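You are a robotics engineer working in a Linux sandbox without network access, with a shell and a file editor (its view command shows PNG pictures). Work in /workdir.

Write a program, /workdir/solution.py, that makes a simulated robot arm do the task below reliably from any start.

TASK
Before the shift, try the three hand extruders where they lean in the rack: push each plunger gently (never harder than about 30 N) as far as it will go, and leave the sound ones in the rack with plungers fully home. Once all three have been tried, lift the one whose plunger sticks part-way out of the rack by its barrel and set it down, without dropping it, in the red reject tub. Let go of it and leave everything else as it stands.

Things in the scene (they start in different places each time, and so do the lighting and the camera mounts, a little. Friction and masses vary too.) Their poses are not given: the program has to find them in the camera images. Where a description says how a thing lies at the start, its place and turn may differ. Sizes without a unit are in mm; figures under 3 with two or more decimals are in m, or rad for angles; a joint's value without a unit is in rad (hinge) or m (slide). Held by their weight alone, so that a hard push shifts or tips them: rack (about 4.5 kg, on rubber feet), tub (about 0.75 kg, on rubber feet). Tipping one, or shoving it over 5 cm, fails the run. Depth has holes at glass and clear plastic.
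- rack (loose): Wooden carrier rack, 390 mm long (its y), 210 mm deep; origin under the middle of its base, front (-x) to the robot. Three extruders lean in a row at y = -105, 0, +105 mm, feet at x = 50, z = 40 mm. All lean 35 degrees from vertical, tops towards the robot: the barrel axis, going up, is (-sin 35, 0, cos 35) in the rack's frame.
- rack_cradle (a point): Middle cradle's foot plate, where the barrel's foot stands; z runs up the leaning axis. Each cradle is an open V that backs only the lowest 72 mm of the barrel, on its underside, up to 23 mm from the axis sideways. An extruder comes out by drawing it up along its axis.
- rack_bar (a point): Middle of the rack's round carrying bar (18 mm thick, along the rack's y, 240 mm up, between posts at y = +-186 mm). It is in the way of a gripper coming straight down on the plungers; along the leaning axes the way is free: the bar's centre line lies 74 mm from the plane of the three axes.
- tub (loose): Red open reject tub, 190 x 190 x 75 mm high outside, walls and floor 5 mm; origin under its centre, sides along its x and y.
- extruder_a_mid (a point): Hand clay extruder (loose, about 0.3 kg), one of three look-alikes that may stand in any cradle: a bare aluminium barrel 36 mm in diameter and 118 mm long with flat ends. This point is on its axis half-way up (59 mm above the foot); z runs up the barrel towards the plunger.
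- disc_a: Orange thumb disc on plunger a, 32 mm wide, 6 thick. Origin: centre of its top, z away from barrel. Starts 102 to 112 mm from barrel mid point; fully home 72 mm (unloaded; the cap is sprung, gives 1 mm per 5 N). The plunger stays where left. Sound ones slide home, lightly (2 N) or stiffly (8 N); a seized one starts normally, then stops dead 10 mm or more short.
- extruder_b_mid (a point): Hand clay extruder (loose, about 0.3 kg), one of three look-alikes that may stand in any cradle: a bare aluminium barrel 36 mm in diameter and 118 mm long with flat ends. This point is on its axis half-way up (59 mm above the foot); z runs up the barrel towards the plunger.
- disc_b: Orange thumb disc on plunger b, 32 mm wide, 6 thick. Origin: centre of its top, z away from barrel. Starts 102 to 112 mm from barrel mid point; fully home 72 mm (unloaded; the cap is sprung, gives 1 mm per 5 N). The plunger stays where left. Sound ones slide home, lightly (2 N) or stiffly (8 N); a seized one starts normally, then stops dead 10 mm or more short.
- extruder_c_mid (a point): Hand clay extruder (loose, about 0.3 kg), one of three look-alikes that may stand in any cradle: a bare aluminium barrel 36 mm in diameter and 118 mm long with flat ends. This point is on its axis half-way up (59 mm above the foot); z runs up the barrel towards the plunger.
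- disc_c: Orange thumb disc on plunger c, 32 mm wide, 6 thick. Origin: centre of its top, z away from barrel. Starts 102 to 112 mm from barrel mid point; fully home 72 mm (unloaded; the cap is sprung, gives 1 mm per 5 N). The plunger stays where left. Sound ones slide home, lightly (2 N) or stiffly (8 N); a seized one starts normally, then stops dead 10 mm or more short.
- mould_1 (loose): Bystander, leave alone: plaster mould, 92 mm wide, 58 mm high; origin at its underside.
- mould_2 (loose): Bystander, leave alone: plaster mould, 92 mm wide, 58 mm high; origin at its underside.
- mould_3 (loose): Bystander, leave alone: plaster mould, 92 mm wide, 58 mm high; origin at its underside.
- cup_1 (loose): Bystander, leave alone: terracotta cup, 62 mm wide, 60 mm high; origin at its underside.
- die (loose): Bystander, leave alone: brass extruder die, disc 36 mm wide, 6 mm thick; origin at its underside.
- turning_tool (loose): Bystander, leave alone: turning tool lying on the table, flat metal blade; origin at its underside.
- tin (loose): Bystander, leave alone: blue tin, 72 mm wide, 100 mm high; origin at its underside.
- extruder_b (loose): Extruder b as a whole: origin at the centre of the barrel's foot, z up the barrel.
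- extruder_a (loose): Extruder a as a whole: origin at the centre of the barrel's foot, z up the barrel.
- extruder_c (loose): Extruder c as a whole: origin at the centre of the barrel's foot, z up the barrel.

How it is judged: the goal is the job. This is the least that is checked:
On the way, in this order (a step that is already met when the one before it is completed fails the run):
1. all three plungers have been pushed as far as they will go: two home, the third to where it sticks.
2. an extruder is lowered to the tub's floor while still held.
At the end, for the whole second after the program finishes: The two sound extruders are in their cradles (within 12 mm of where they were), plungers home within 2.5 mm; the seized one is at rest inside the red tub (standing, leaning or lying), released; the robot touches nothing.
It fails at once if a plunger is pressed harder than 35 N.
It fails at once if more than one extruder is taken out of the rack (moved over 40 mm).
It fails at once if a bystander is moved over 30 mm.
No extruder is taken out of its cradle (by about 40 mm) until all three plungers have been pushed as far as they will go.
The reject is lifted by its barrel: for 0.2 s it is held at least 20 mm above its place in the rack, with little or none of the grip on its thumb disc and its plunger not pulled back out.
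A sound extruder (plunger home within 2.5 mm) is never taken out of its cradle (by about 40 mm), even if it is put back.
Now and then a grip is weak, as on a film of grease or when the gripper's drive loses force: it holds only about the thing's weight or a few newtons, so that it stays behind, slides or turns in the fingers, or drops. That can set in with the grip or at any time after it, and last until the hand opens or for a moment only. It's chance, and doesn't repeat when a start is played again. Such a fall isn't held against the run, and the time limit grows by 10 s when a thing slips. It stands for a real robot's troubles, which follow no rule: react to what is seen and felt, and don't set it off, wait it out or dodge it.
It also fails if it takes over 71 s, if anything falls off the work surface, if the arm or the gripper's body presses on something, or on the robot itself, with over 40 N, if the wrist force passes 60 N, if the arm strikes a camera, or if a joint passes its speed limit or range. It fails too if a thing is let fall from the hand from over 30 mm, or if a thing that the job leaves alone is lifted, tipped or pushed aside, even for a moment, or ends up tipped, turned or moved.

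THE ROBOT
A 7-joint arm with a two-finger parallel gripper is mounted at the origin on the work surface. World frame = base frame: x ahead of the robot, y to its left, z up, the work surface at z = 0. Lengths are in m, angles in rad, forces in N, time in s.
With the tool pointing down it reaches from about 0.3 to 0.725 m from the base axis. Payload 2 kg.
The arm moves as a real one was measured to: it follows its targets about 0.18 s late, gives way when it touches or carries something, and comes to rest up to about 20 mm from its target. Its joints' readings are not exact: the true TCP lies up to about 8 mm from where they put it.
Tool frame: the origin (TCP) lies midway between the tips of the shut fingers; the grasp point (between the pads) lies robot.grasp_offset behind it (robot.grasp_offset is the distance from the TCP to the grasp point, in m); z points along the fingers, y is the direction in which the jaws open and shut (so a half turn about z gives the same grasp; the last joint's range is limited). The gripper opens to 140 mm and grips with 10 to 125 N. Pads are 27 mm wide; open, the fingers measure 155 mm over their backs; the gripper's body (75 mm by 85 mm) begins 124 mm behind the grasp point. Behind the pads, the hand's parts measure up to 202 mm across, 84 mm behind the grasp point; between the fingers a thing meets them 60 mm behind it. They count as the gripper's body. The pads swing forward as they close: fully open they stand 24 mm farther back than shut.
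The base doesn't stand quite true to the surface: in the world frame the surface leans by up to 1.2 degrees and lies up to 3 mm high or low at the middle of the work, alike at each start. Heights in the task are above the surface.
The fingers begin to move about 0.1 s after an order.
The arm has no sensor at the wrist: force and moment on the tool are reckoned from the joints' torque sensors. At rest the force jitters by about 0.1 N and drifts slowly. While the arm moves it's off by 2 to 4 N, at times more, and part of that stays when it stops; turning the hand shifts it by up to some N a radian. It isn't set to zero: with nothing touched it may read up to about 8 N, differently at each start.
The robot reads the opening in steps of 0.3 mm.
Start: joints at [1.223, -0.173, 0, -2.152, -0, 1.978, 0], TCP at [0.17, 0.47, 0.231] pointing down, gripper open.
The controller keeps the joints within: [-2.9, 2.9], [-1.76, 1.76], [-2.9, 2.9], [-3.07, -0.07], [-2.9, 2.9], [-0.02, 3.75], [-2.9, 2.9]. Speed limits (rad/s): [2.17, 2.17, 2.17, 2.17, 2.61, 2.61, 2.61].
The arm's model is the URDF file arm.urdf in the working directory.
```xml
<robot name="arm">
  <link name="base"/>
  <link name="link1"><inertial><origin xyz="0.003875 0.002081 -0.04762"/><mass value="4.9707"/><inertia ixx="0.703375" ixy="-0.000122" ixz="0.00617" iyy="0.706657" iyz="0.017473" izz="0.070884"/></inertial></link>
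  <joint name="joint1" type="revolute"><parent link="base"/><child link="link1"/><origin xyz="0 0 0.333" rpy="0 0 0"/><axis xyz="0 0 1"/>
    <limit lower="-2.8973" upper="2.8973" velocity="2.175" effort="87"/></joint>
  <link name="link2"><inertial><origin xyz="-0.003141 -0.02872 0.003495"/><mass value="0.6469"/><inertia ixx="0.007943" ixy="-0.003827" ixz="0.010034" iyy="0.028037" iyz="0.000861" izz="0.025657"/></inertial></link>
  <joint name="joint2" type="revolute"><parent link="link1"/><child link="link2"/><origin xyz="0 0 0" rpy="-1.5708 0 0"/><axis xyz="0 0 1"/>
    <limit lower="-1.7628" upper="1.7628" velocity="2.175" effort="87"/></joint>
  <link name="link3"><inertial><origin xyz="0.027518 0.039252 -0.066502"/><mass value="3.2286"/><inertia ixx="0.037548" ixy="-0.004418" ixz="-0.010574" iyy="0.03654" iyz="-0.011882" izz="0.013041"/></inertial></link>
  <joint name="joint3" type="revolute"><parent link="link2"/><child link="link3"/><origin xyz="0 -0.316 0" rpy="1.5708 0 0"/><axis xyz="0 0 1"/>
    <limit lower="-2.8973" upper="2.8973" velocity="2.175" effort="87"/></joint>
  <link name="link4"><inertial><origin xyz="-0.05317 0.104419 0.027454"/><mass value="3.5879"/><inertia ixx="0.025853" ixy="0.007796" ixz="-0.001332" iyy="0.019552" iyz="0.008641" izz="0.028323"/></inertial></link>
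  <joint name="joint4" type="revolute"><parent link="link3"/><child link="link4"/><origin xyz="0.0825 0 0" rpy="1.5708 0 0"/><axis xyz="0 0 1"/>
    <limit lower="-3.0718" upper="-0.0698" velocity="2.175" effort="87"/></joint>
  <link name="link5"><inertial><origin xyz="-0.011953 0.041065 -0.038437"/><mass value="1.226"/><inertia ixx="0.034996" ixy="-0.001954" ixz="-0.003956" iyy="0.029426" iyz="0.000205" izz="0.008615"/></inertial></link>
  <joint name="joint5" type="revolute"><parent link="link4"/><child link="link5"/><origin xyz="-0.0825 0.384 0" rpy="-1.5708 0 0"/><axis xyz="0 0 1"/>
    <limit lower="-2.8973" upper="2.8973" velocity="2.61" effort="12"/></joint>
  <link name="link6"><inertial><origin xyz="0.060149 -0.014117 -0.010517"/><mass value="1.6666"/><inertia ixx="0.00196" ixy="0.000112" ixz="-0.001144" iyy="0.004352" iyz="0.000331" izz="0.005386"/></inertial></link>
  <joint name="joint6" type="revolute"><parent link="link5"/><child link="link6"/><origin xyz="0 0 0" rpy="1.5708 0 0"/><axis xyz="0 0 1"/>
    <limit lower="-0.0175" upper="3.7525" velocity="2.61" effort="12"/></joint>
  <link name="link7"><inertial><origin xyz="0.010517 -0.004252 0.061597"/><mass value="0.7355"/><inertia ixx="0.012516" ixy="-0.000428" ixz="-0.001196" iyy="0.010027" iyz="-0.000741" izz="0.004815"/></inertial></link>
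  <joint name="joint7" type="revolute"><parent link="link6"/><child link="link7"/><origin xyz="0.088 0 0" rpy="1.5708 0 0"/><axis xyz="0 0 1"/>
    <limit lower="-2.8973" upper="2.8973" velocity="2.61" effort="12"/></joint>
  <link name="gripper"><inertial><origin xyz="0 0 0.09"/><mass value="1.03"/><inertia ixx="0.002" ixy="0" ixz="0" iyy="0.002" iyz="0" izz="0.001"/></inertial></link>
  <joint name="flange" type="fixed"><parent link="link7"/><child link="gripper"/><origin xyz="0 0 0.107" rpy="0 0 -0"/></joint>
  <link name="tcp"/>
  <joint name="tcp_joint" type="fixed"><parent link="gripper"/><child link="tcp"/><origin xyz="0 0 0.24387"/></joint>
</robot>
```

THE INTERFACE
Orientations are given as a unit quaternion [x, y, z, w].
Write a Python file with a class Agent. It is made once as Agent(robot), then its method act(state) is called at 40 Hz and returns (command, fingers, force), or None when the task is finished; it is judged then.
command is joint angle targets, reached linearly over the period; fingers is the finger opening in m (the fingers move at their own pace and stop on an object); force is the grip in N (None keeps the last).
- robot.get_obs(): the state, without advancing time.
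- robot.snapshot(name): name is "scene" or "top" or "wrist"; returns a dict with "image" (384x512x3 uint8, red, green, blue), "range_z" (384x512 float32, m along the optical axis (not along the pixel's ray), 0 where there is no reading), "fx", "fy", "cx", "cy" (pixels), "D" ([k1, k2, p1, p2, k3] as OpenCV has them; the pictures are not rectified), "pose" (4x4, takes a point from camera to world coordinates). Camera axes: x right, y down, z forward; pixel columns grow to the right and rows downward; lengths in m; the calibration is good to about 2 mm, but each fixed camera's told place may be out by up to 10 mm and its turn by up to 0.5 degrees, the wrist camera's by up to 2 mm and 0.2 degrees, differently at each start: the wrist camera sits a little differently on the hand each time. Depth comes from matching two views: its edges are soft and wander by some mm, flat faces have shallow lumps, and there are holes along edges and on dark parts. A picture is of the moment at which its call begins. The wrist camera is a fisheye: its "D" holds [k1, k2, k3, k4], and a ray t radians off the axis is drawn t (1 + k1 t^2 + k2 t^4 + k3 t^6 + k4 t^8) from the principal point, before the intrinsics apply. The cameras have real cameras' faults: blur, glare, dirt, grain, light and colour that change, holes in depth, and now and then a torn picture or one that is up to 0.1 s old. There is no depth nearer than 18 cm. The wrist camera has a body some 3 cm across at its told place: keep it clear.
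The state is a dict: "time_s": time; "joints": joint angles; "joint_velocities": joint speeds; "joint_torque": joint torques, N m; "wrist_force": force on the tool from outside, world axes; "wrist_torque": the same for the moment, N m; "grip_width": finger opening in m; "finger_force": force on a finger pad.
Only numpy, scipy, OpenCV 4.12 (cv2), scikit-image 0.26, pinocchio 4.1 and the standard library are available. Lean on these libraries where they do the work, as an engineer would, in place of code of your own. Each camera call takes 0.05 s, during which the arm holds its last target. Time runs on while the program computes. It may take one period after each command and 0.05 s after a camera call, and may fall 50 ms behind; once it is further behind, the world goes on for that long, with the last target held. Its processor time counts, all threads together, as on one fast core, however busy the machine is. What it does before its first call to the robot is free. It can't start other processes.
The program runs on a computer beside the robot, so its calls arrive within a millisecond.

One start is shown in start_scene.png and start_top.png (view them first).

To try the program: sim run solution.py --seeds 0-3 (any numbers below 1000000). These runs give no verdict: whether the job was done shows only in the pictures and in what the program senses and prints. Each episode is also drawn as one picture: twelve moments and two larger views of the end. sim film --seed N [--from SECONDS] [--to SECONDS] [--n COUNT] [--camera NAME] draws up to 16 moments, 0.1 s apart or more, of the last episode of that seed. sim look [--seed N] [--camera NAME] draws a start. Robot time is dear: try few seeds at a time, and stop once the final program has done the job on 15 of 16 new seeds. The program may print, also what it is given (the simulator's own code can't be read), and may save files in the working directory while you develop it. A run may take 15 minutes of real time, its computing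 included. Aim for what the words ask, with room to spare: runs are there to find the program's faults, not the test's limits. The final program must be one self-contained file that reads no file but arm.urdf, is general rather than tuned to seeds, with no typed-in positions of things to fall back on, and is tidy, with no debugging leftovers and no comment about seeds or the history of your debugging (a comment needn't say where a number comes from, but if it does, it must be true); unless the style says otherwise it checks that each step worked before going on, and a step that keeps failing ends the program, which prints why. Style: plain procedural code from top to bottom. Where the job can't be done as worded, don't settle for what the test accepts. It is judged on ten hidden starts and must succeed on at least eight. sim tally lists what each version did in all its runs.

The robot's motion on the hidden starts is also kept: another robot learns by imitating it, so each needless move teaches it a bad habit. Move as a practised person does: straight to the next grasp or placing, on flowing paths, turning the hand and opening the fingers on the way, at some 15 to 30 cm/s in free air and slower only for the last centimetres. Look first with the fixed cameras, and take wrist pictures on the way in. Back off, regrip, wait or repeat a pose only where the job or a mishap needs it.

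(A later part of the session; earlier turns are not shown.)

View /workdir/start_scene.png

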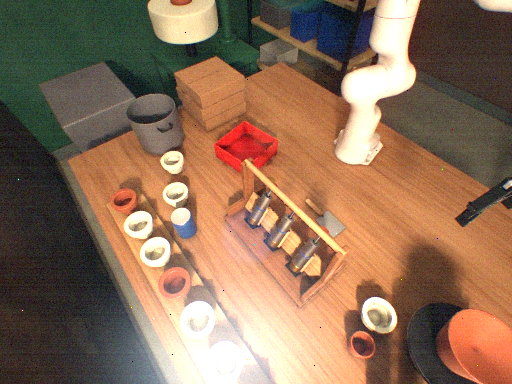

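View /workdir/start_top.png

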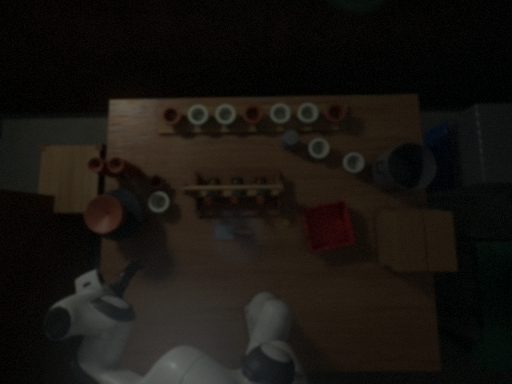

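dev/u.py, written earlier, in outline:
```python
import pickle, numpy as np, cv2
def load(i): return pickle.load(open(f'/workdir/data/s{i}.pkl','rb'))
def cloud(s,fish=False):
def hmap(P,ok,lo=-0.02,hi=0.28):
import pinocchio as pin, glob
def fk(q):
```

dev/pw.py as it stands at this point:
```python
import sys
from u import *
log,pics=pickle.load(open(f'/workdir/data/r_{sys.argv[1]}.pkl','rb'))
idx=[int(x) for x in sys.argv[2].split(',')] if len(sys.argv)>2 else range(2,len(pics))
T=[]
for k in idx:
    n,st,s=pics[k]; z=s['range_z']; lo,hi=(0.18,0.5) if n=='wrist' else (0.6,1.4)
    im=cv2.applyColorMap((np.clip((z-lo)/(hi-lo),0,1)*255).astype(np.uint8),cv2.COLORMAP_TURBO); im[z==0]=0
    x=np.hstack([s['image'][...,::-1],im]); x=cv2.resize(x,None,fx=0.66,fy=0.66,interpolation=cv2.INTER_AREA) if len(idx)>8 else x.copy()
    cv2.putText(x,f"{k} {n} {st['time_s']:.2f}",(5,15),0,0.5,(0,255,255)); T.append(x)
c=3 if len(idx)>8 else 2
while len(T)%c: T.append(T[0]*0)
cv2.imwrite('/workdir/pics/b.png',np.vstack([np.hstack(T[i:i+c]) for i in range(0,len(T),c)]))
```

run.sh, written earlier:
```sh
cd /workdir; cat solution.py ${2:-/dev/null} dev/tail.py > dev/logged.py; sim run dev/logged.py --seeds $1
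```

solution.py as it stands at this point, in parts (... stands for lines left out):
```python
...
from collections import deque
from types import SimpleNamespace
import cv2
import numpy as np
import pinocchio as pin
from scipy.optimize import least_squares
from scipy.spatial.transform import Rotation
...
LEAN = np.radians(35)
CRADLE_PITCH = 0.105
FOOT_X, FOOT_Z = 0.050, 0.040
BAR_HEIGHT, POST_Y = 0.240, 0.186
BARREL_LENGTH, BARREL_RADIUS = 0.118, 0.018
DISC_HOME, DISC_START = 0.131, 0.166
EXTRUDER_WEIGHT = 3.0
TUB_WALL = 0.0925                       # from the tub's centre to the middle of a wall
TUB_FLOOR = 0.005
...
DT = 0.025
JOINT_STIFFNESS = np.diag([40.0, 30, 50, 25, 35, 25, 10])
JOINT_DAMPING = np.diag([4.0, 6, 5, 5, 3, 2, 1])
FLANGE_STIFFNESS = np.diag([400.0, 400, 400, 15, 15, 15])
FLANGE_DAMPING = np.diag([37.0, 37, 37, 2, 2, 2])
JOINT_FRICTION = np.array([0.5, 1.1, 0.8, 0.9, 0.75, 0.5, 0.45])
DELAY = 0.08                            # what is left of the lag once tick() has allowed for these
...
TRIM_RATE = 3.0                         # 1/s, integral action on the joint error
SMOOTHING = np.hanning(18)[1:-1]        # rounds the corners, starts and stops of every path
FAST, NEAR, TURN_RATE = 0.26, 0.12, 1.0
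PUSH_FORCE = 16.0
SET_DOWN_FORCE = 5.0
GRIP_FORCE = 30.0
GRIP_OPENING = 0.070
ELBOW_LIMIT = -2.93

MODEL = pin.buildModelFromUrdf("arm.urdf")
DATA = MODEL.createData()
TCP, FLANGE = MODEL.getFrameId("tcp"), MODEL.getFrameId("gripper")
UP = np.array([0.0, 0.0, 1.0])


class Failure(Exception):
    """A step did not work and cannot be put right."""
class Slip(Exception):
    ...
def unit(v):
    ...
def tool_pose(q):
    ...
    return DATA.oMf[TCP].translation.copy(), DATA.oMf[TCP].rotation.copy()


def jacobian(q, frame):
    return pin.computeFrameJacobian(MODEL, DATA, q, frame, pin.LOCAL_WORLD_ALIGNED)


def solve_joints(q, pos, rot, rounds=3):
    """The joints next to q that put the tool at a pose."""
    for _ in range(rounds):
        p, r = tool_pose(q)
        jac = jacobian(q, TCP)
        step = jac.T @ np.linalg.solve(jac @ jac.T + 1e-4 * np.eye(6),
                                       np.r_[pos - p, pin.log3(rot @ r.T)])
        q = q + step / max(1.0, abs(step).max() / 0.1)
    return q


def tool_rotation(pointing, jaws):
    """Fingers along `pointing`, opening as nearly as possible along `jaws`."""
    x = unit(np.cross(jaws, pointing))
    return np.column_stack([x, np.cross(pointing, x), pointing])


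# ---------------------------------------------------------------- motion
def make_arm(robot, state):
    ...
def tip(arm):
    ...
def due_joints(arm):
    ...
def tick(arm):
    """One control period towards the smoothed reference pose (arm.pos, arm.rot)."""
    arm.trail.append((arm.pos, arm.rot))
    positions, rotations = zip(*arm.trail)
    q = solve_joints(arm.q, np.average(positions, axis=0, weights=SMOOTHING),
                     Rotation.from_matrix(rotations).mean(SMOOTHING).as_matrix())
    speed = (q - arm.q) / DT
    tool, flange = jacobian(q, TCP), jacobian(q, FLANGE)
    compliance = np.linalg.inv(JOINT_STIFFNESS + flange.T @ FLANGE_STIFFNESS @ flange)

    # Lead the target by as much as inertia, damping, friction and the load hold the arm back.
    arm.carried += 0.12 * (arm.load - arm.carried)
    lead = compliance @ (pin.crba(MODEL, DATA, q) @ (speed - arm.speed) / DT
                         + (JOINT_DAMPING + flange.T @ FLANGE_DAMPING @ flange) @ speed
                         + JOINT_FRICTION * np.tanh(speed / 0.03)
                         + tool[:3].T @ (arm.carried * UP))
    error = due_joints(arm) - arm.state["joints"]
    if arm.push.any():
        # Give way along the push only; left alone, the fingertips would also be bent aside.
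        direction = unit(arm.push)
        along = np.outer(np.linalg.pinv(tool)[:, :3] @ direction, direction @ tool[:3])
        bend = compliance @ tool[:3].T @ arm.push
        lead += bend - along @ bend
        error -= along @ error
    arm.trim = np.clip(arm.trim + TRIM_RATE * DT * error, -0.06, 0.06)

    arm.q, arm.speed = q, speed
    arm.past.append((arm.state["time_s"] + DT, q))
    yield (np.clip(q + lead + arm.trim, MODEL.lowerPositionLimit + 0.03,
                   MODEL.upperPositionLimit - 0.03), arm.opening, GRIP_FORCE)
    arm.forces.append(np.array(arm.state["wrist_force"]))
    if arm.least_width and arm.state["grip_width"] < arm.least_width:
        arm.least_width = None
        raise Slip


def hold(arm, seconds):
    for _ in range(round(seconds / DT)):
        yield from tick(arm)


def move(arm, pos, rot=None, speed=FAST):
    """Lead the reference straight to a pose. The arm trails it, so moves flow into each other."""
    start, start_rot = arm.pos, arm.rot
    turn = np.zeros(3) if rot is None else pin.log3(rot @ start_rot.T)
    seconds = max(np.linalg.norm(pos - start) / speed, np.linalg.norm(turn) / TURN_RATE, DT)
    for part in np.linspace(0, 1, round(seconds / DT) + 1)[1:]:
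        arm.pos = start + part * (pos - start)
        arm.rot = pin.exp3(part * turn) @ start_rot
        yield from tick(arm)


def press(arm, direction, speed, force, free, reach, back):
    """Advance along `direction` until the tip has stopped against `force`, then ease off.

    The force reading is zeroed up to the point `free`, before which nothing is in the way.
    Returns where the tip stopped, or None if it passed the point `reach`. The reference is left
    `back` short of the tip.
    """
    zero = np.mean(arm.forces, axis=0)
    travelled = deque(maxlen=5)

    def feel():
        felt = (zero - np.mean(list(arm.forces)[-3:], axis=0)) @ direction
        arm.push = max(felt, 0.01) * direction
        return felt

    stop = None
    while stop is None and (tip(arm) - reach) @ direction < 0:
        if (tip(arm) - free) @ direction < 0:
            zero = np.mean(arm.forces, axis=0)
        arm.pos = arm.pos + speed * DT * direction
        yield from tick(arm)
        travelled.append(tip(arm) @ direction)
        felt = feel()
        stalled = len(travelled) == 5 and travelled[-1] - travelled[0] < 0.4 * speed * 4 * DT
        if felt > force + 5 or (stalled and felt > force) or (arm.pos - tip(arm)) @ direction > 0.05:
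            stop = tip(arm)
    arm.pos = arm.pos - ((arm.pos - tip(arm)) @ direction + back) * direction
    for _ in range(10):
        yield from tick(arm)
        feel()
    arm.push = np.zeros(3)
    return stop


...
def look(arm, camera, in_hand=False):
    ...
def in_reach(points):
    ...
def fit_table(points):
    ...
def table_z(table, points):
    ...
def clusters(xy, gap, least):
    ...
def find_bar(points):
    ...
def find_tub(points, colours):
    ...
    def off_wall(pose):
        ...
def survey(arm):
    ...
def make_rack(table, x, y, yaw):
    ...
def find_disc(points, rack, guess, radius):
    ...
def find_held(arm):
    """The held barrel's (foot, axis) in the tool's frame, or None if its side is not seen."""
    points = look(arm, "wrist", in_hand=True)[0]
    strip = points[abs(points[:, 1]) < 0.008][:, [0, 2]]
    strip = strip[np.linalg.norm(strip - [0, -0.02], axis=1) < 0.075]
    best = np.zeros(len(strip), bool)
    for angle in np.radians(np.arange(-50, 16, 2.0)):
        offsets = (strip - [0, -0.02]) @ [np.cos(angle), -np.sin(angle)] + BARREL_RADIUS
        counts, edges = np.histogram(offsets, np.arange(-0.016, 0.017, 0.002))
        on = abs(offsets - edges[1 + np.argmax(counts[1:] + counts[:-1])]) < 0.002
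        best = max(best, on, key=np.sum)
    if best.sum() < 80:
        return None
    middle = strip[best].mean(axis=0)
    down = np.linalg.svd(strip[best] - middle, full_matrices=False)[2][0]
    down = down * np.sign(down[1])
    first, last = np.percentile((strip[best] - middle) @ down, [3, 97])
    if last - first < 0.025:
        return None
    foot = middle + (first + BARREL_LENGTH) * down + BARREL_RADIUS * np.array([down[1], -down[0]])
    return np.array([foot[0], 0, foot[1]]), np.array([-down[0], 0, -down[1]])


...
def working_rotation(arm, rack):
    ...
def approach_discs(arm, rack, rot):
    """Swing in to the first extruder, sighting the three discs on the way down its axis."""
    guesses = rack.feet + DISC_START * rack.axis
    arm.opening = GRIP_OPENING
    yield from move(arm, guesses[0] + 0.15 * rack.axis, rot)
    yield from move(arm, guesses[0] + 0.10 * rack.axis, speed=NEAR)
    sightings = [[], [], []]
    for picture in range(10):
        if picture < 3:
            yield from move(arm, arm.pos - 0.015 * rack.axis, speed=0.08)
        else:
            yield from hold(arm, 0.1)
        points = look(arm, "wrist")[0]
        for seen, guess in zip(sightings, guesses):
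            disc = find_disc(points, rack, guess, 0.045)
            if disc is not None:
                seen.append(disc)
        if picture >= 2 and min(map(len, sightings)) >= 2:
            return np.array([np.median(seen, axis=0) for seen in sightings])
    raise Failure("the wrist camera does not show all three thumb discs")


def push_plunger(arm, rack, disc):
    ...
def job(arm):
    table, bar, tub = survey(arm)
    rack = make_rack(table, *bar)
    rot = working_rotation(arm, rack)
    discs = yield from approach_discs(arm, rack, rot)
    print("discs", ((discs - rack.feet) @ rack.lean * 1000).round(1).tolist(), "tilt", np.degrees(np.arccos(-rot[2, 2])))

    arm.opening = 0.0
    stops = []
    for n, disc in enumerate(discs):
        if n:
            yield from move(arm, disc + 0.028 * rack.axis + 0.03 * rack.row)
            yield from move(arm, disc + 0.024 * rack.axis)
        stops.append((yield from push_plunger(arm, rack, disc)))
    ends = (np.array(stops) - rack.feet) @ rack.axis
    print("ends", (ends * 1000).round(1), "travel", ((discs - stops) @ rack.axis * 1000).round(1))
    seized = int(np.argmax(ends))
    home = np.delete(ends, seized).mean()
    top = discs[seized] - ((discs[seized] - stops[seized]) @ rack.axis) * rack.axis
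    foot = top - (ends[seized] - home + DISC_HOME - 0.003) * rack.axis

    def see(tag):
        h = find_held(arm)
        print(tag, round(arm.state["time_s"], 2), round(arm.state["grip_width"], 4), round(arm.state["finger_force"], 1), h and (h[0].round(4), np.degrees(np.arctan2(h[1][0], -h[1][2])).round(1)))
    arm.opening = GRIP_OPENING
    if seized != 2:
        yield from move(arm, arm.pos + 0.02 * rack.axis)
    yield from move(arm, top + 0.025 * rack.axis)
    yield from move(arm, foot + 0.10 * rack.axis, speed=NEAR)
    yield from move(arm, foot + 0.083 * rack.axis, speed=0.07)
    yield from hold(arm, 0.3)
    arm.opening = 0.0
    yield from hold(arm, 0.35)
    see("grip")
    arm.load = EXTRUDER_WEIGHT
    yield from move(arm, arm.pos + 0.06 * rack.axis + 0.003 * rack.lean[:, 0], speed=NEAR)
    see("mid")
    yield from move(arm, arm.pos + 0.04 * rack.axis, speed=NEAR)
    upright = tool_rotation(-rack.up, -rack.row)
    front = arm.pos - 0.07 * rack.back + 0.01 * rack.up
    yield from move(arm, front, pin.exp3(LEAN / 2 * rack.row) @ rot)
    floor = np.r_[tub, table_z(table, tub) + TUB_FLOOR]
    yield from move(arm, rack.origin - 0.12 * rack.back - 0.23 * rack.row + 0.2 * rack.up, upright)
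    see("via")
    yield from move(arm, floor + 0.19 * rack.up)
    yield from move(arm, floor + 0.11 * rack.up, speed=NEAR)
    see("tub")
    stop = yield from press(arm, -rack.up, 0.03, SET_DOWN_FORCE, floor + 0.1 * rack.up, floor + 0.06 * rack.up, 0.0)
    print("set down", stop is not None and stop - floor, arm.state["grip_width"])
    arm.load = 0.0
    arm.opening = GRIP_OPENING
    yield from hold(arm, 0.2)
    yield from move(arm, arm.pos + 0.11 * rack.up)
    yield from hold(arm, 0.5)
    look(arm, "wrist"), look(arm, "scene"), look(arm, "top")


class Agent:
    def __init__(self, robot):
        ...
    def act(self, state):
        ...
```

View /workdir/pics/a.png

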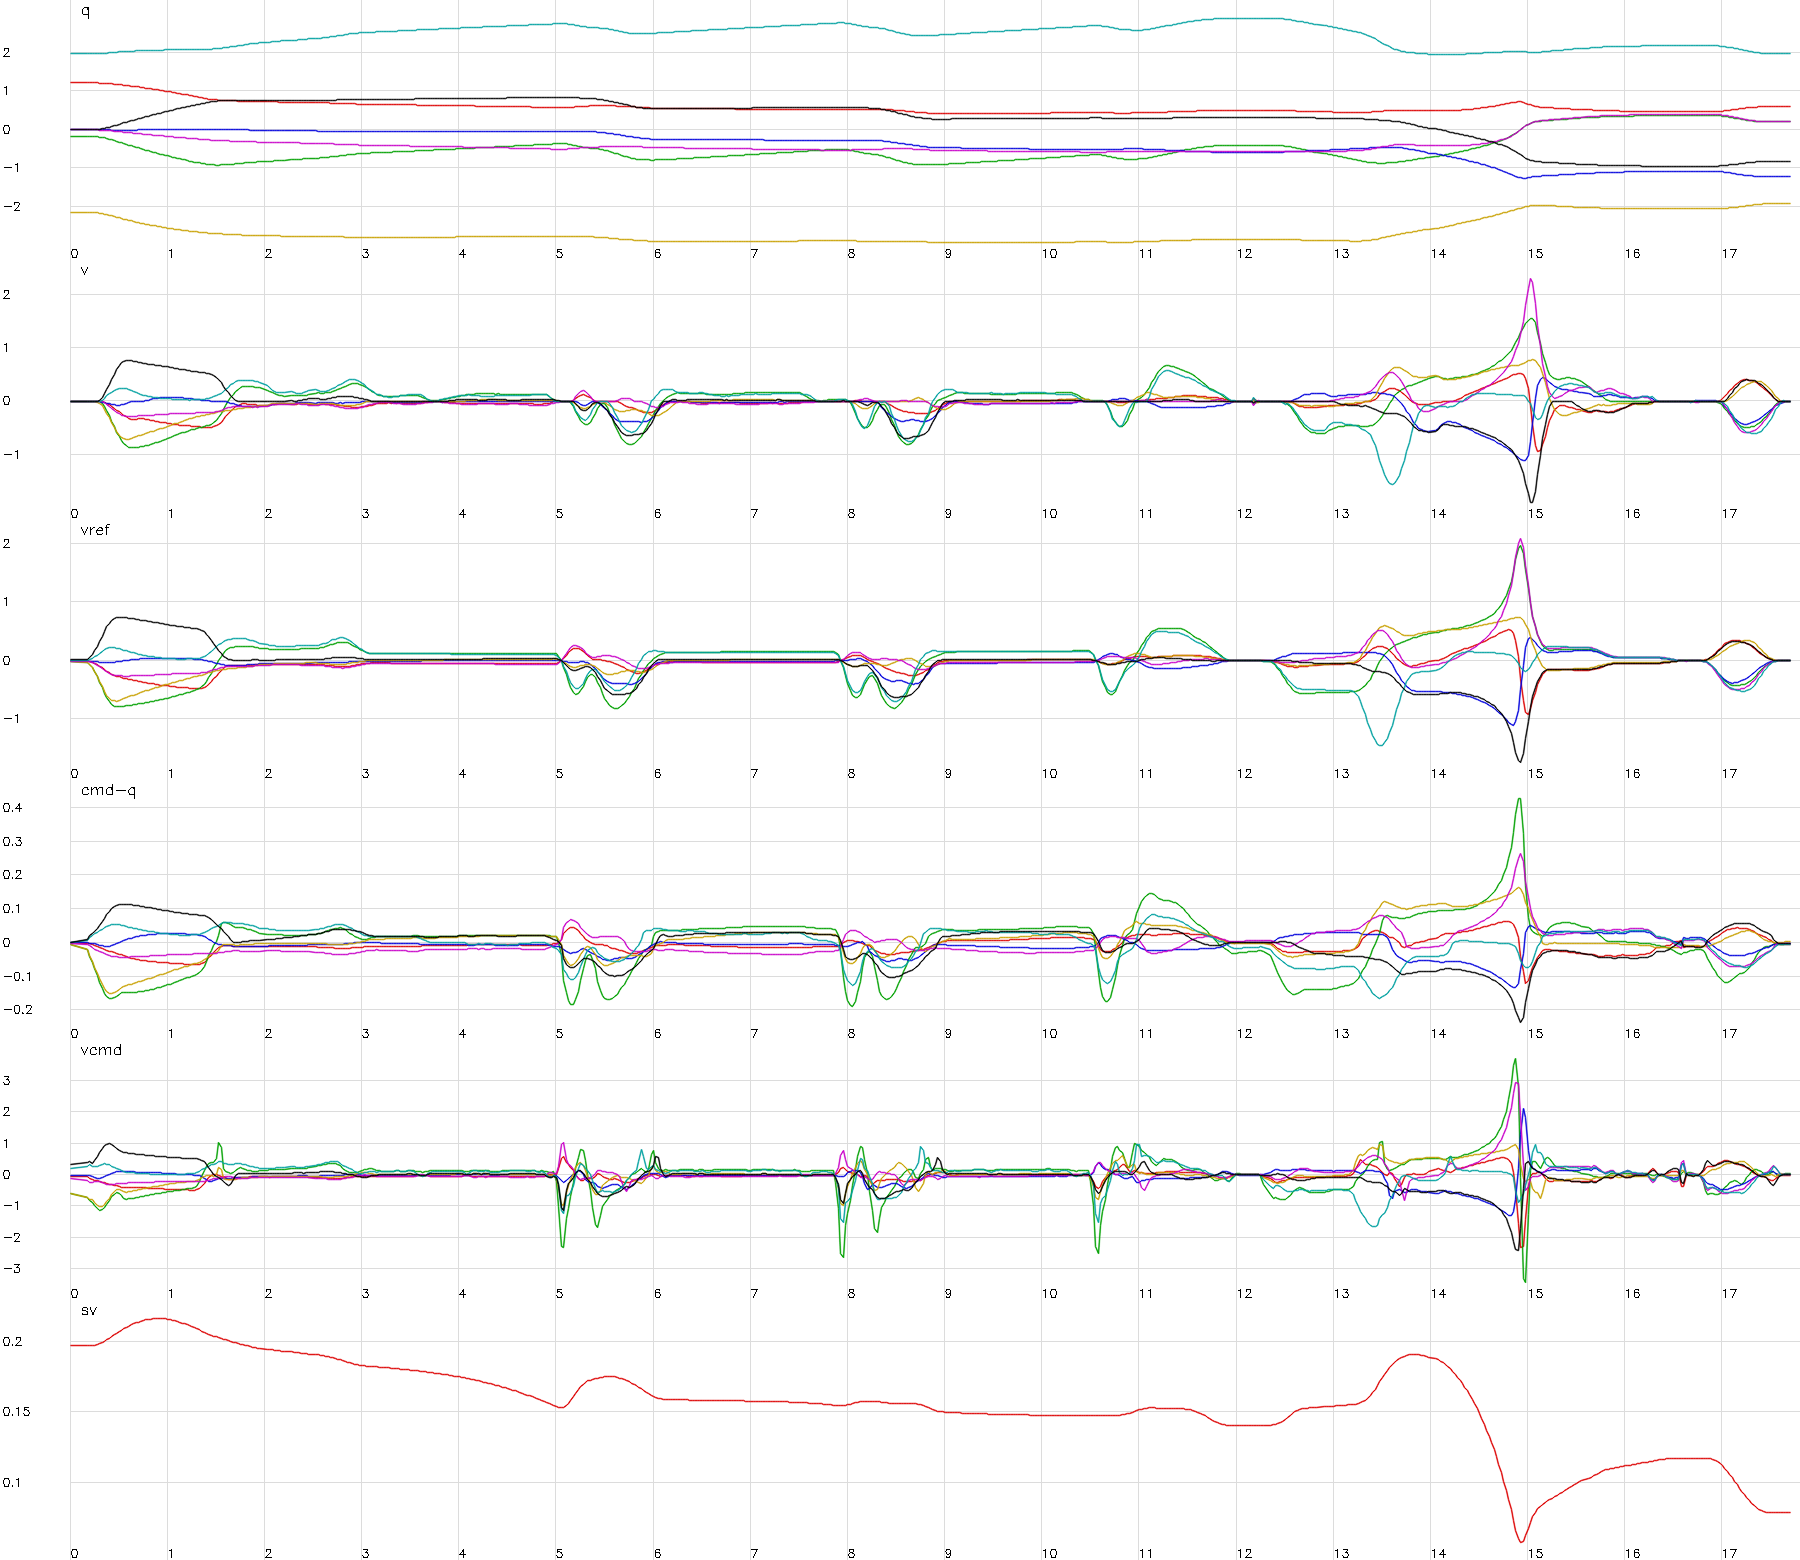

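```bash
cd /workdir; cat > dev/ed2.py <<'E'
s=open('solution.py').read()
def between(a,b,new):
    global s
    i=s.index(a); j=s.index(b,i); s=s[:i]+new+s[j:]
def rep(a,b):
    global s
    assert a in s,a; s=s.replace(a,b)
between("def solve_joints","def tool_rotation",'''def solve_joints(q, pos, rot, rounds=3):
    """The joints next to q that put the tool at a pose, with the arm twisted as little as may be."""
    for _ in range(rounds):
        p, r = tool_pose(q)
        left, gains, right = np.linalg.svd(jacobian(q, TCP))
        step = (np.r_[pos - p, pin.log3(rot @ r.T)] @ left * gains / (gains ** 2 + 1e-4)) @ right[:6]
        idle = right[6]
        step -= idle * (idle @ (TWIST_COST * (q + step))) / (idle @ (TWIST_COST * idle) + 0.3)
        q = q + step / max(1.0, abs(step).max() / 0.1)
    return q


''')
rep("ELBOW_LIMIT = -2.93\n","ELBOW_LIMIT = -2.93\nJOINT_SPEED = 1.5\nTWIST_COST = np.array([0, 0, 1.0, 0, 0.2, 0, 0])\n")
rep("    speed = (q - arm.q) / DT\n","    speed = (q - arm.q) / DT\n    speed /= max(1.0, abs(speed).max() / JOINT_SPEED)\n    q = arm.q + speed * DT\n")
rep("    if arm.push.any():\n","    if np.linalg.norm(arm.push) > 0.5:\n")
rep("        error -= along @ error\n","        error -= along @ error\n        arm.push = 0.65 * arm.push\n")
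rep("max(felt, 0.01)","max(felt, 0.6)")
rep("range(10):\n        yield from tick(arm)\n        feel()\n    arm.push = np.zeros(3)\n","range(6):\n        yield from tick(arm)\n        feel()\n")
rep("upright = tool_rotation(-rack.up, -rack.row)","upright = pin.exp3(LEAN * rack.row) @ rot")
rep("    strip = strip[np.linalg.norm(strip - [0, -0.02], axis=1) < 0.075]\n","    strip = strip[np.linalg.norm(strip - [0, -0.02], axis=1) < 0.075]\n    strip = np.unique(np.round(strip / 0.002), axis=0) * 0.002\n")
rep("best.sum() < 80","best.sum() < 15")
open('solution.py','w').write(s)
E
python dev/ed2.py; bash dev/run.sh 4-11 | grep -v drawn
```

```text
seed 4: ran (21.25 s)
  peaks (forces smoothed over 0.04 s; joint_speed as a share of its limit): {'wrist_N': 20.1, 'joint_speed': 0.64}
  printed:
    discs [[3.4, -2.1, 159.7], [3.4, -0.9, 159.8], [2.5, -0.2, 164.6]] tilt 32.466566438364396
    ends [137.5 125.4 125.9] travel [22.1 34.5 38.6]
    grip 13.1 0.0344 30.1 (array([-0.0033,  0.    ,  0.0749]), np.float64(2.1))
    mid 13.65 0.0344 29.7 (array([0.0021, 0.    , 0.0876]), np.float64(-2.0))
    via 15.6 0.0344 29.7 (array([0.0049, 0.    , 0.087 ]), np.float64(-3.7))
    tub 17.0 0.0344 29.7 (array([0.0049, 0.    , 0.0865]), np.float64(-3.7))
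    set down [ 0.00184084 -0.00094038  0.08258509] 0.034438
    log 33563
seed 5: ran (22.3 s, 0.05 s of it while the program computed)
  peaks (forces smoothed over 0.04 s; joint_speed as a share of its limit): {'wrist_N': 20.05, 'joint_speed': 0.65}
  printed:
    discs [[1.1, 0.9, 173.0], [1.1, 1.8, 174.8], [-0.2, 2.8, 174.5]] tilt 34.614545935697485
    ends [144.9 133.4 132.5] travel [28.1 41.4 42. ]
    grip 14.0 0.0347 30.0 (array([-0.0009,  0.    ,  0.084 ]), np.float64(-0.0))
    mid 14.55 0.0347 29.6 (array([-0.0009,  0.    ,  0.0848]), np.float64(-0.0))
    via 16.52 0.0347 29.6 (array([0.0011, 0.    , 0.0839]), np.float64(-0.2))
    tub 18.2 0.0347 29.7 (array([0.001 , 0.    , 0.0839]), np.float64(-0.2))
    set down [ 0.0019322  -0.00068206  0.08639609] 0.034695000000000004
    log 35356
seed 6: ran (21.05 s)
  peaks (forces smoothed over 0.04 s; joint_speed as a share of its limit): {'wrist_N': 18.31, 'joint_speed': 0.63}
  printed:
    discs [[1.7, -3.6, 165.9], [0.7, -2.8, 170.8], [-1.1, -1.3, 165.1]] tilt 34.91769116072189
    ends [140.5 128.5 129.8] travel [25.4 42.3 35.3]
    grip 13.18 0.0344 31.5 (array([-0.0054,  0.    ,  0.0845]), np.float64(1.9))
    mid 13.72 0.0344 31.3 (array([-0.0049,  0.    ,  0.0844]), np.float64(1.6))
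    via 15.68 0.0344 31.3 (array([-0.0048,  0.    ,  0.0844]), np.float64(1.4))
    tub 17.0 0.0344 31.3 (array([-0.0011,  0.    ,  0.084 ]), np.float64(0.0))
    set down [ 0.0018059  -0.00021538  0.08379474] 0.034438
    log 35493
seed 7: ran (19.76 s, 0.06 s of it while the program computed)
  peaks (forces smoothed over 0.04 s; joint_speed as a share of its limit): {'wrist_N': 20.81, 'joint_speed': 0.64}
  printed:
    discs [[3.6, -2.1, 165.0], [3.0, -1.8, 163.6], [1.9, -0.8, 166.4]] tilt 34.795339778290064
    ends [125.4 126.2 138.4] travel [39.6 37.3 28. ]
    grip 12.73 0.0344 33.1 (array([-0.0065,  0.    ,  0.0848]), np.float64(3.4))
    mid 13.28 0.0344 32.6 (array([-0.0037,  0.    ,  0.0845]), np.float64(1.9))
    via 14.43 0.0344 32.6 (array([-0.002 ,  0.    ,  0.0848]), np.float64(0.6))
    tub 15.58 0.0344 32.6 (array([-0.0015,  0.    ,  0.0841]), np.float64(0.3))
    set down [ 0.0013017  -0.00088708  0.0825916 ] 0.034438
    log 83881
seed 8: ran (20.45 s)
  peaks (forces smoothed over 0.04 s; joint_speed as a share of its limit): {'wrist_N': 17.95, 'joint_speed': 0.62}
  printed:
    discs [[-2.7, 0.8, 168.1], [-3.0, 1.9, 169.2], [-3.8, 2.2, 163.9]] tilt 30.826557106541046
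    ends [128.5 140.7 127.7] travel [39.6 28.5 36.2]
    grip 12.55 0.0344 32.6 (array([0.0021, 0.    , 0.0852]), np.float64(-2.3))
    mid 13.1 0.0344 32.2 (array([0.003 , 0.    , 0.0855]), np.float64(-2.7))
    via 14.68 0.0344 32.1 (array([0.0028, 0.    , 0.087 ]), np.float64(-2.6))
    tub 16.32 0.0344 32.1 (array([0.0051, 0.    , 0.0865]), np.float64(-3.9))
    set down [ 0.00106758 -0.00078023  0.08129709] 0.034438
    log 87365
seed 9: ran (19.62 s)
  peaks (forces smoothed over 0.04 s; joint_speed as a share of its limit): {'wrist_N': 19.16, 'joint_speed': 0.63}
  printed:
    discs [[0.0, -3.7, 170.1], [0.7, -2.0, 170.2], [1.0, -1.2, 168.5]] tilt 30.990499030165335
    ends [132.6 144.3 131.7] travel [37.5 25.9 36.9]
    grip 12.1 0.0344 30.2 (array([0.0024, 0.    , 0.084 ]), np.float64(-2.5))
    mid 12.65 0.0344 29.6 (array([0.0027, 0.    , 0.085 ]), np.float64(-2.7))
    via 14.2 0.0344 29.7 (array([0.0029, 0.    , 0.0835]), np.float64(-2.9))
    tub 15.78 0.0344 29.7 (array([0.0054, 0.    , 0.0844]), np.float64(-4.2))
    set down [ 0.00126382 -0.00140968  0.08941866] 0.034438
    log 76528
seed 10: ran (19.57 s)
  peaks (forces smoothed over 0.04 s; joint_speed as a share of its limit): {'wrist_N': 18.69, 'joint_speed': 0.62}
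  printed:
    discs [[2.6, -3.6, 166.4], [2.8, -2.8, 169.0], [2.1, -2.5, 168.8]] tilt 30.728019723026534
    ends [129.5 129.9 142.7] travel [36.8 39.1 26.1]
    grip 12.47 0.0344 30.5 (array([0.0025, 0.    , 0.0743]), np.float64(-2.7))
    mid 13.03 0.0344 30.1 (array([0.0047, 0.    , 0.0854]), np.float64(-3.6))
    via 14.18 0.0344 30.0 (array([0.0047, 0.    , 0.0798]), np.float64(-3.8))
    tub 15.65 0.0344 30.0 (array([0.0051, 0.    , 0.0865]), np.float64(-3.8))
    set down [ 0.00173181 -0.00111075  0.08787431] 0.034438
    log 97757
seed 11: ran (20.52 s)
  peaks (forces smoothed over 0.04 s; joint_speed as a share of its limit): {'wrist_N': 18.41, 'joint_speed': 0.52}
  printed:
    discs [[14.3, 5.5, 156.9], [10.0, 4.3, 163.2], [10.6, 6.2, 166.0]] tilt 26.451962588781736
    ends [139.  127.9 127.9] travel [17.9 35.3 38.1]
    grip 12.65 0.0344 30.1 (array([0.0075, 0.    , 0.0676]), np.float64(-6.4))
    mid 13.2 0.0344 29.7 (array([0.0078, 0.    , 0.0669]), np.float64(-6.7))
    via 15.18 0.0344 29.7 (array([0.0137, 0.    , 0.0871]), np.float64(-9.3))
    tub 16.43 0.0344 29.8 (array([0.0137, 0.    , 0.0855]), np.float64(-9.5))
    set down [ 0.00164694 -0.0008501   0.08851409] 0.034438
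    log 48631
8 run
```

```bash
cd /workdir/dev; cat > t2.py <<'E'
import os,sys,time; os.chdir('/workdir'); sys.path.insert(0,'/workdir')
from u import *; import solution as S
class R:
    def __init__(s,p): s.p=p; s.n=-1
    def snapshot(s,n): s.n+=1; assert s.p[s.n][0]==n; return s.p[s.n][2]
for key in sys.argv[1:]:
    log,pics=pickle.load(open(f'data/r_{key}.pkl','rb')); r=R(pics); arm=S.make_arm(r,pics[0][1])
    table,bar,tub=S.survey(arm); rack=S.make_rack(table,*bar); print(key,bar)
    while pics[r.n+1][1]['time_s']<6:
        pts=S.look(arm,'wrist')[0]; st=pics[r.n][1]; p,Rr=fk(st['joints'])
        ds=[S.find_disc(pts,rack,f+0.166*rack.axis,0.045) for f in rack.feet]
        print('  ',round(st['time_s'],2),((p-rack.feet[0])@rack.lean*1e3).round(),np.round(np.linalg.norm(p+Rr@arm.mount[:3,3]-np.array(pics[r.n][2]['pose'])[:3,3])*1e3,1),*[None if d is None else ((d-f)@rack.lean*1e3).round(1) for d,f in zip(ds,rack.feet)])
E
python t2.py 48631 33563 35356 35493 83881 87365 76528 97757 02158; python pw.py 48631 3,4,5,6,7,8
```

View /workdir/pics/b.png

```text
48631 [0.4931 0.1444 0.0455]
   2.0 [ -2.   3. 276.] 0.0 [ 14.4   5.3 156.9] None [ 11.    6.2 166. ]
   2.23 [ -1.   2. 256.] 0.0 [ 14.4   5.5 156.9] [  9.9   3.9 163.2] [ 10.2   6.2 165.9]
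   2.45 [  1.   1. 243.] 0.0 [ 14.    5.5 156.9] [ 10.2   4.8 163.3] [ 10.6   6.3 166. ]
33563 [ 0.5394  0.1553 -0.1493]
   2.23 [ -1.   2. 277.] 0.0 [  3.8  -2.1 159.5] [  3.8  -1.4 159.8] [  2.6  -0.8 164.5]
   2.45 [ -1.   1. 256.] 0.0 [  3.4  -2.1 159.7] [  3.4  -0.9 159.8] [  2.7  -0.2 164.5]
   2.67 [  1.   1. 244.] 0.0 [  3.2  -2.  159.7] [  3.2  -0.9 159.7] [  2.1   0.1 164.5]
35356 [ 0.626   0.0994 -0.1996]
   2.48 [ -1.   3. 274.] 0.0 [  1.9   0.6 173. ] [  1.5   1.6 174.8] [ -0.1   2.8 174.7]
   2.73 [  0.   1. 254.] 0.0 [  1.1   0.9 173. ] [  1.1   1.8 174.8] [ -0.2   2.4 174.4]
   2.98 [  0.  -0. 242.] 0.0 [  0.9   1.  173. ] [  0.8   2.  174.7] [ -0.2   2.9 174.5]
35493 [0.5913 0.0234 0.0087]
   2.5 [ -1.   3. 276.] 0.0 [  1.9  -4.1 165.8] [  0.2  -2.9 170.7] [ -0.3  -2.4 165.2]
   2.73 [ -1.   1. 255.] 0.0 [  1.7  -3.6 165.9] [  0.9  -2.8 170.8] [ -1.1  -1.2 165.1]
   2.98 [ -0.   0. 241.] 0.0 [  1.7  -3.2 166. ] [  0.7  -1.9 170.7] [ -1.5  -1.3 164.9]
83881 [0.5812 0.1146 0.1218]
   2.33 [ -1.   3. 273.] 0.0 [  3.7  -3.4 165. ] [  2.8  -1.9 163.4] [  2.2  -1.3 166.6]
   2.58 [ -0.   1. 254.] 0.0 [  3.5  -2.1 165. ] [  3.   -1.8 163.5] [  1.7  -0.8 166.3]
   2.83 [  0.  -0. 241.] 0.0 [  3.6  -2.1 165. ] [  3.1  -1.3 163.6] [  2.   -0.2 166.3]
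87365 [0.5247 0.1015 0.0784]
   2.15 [ -2.   3. 273.] 0.0 [ -2.8   0.  168.1] [ -2.7   1.6 169.2] [ -3.2   1.1 164.1]
   2.38 [ -0.   1. 255.] 0.0 [ -2.5   0.9 167.9] [ -3.    1.9 169.2] [ -3.8   2.2 163.9]
   2.6 [  1.   0. 243.] 0.0 [ -3.1   0.8 168.1] [ -3.1   2.  169.3] [ -4.    3.5 163.8]
76528 [0.484  0.2208 0.3171]
   1.8 [ -2.   3. 274.] 0.0 [ -0.   -4.  170.2] [  0.9  -2.3 170.4] [  0.9  -1.6 168.6]
   2.02 [  0.   2. 254.] 0.0 [ -0.1  -3.7 170. ] [  0.7  -2.  170.2] [  1.3  -1.3 168.5]
   2.25 [  2.   1. 243.] 0.0 [ -0.   -3.3 170.1] [  0.2  -1.6 170.1] [  0.7  -1.1 168.3]
97757 [ 0.552   0.0557 -0.1118]
   2.33 [ -2.   2. 274.] 0.0 [  3.   -3.7 166.2] [  3.3  -3.3 169.1] [  2.1  -2.5 168.8]
   2.58 [ -0.   1. 254.] 0.0 [  2.6  -3.6 166.4] [  2.7  -2.8 169.1] [  2.1  -2.6 168.8]
   2.83 [  1.   1. 242.] 0.0 [  2.3  -3.3 166.4] [  2.7  -2.7 169. ] [  1.5  -1.9 168.7]
02158 [ 0.5382  0.0579 -0.1311]
   2.27 [ -2.   2. 277.] 0.0 [  5.4  -2.3 170.4] [  5.4  -1.7 170.8] [  3.9  -1.3 165.9]
   2.5 [ -1.   1. 256.] 0.0 [  4.9  -1.8 170.4] [  5.   -1.2 170.8] [  3.9  -1.7 165.8]
   2.73 [  1.   1. 243.] 0.0 [  4.3  -1.5 170.4] [  4.7  -1.1 170.8] [  3.5  -1.6 165.9]
```

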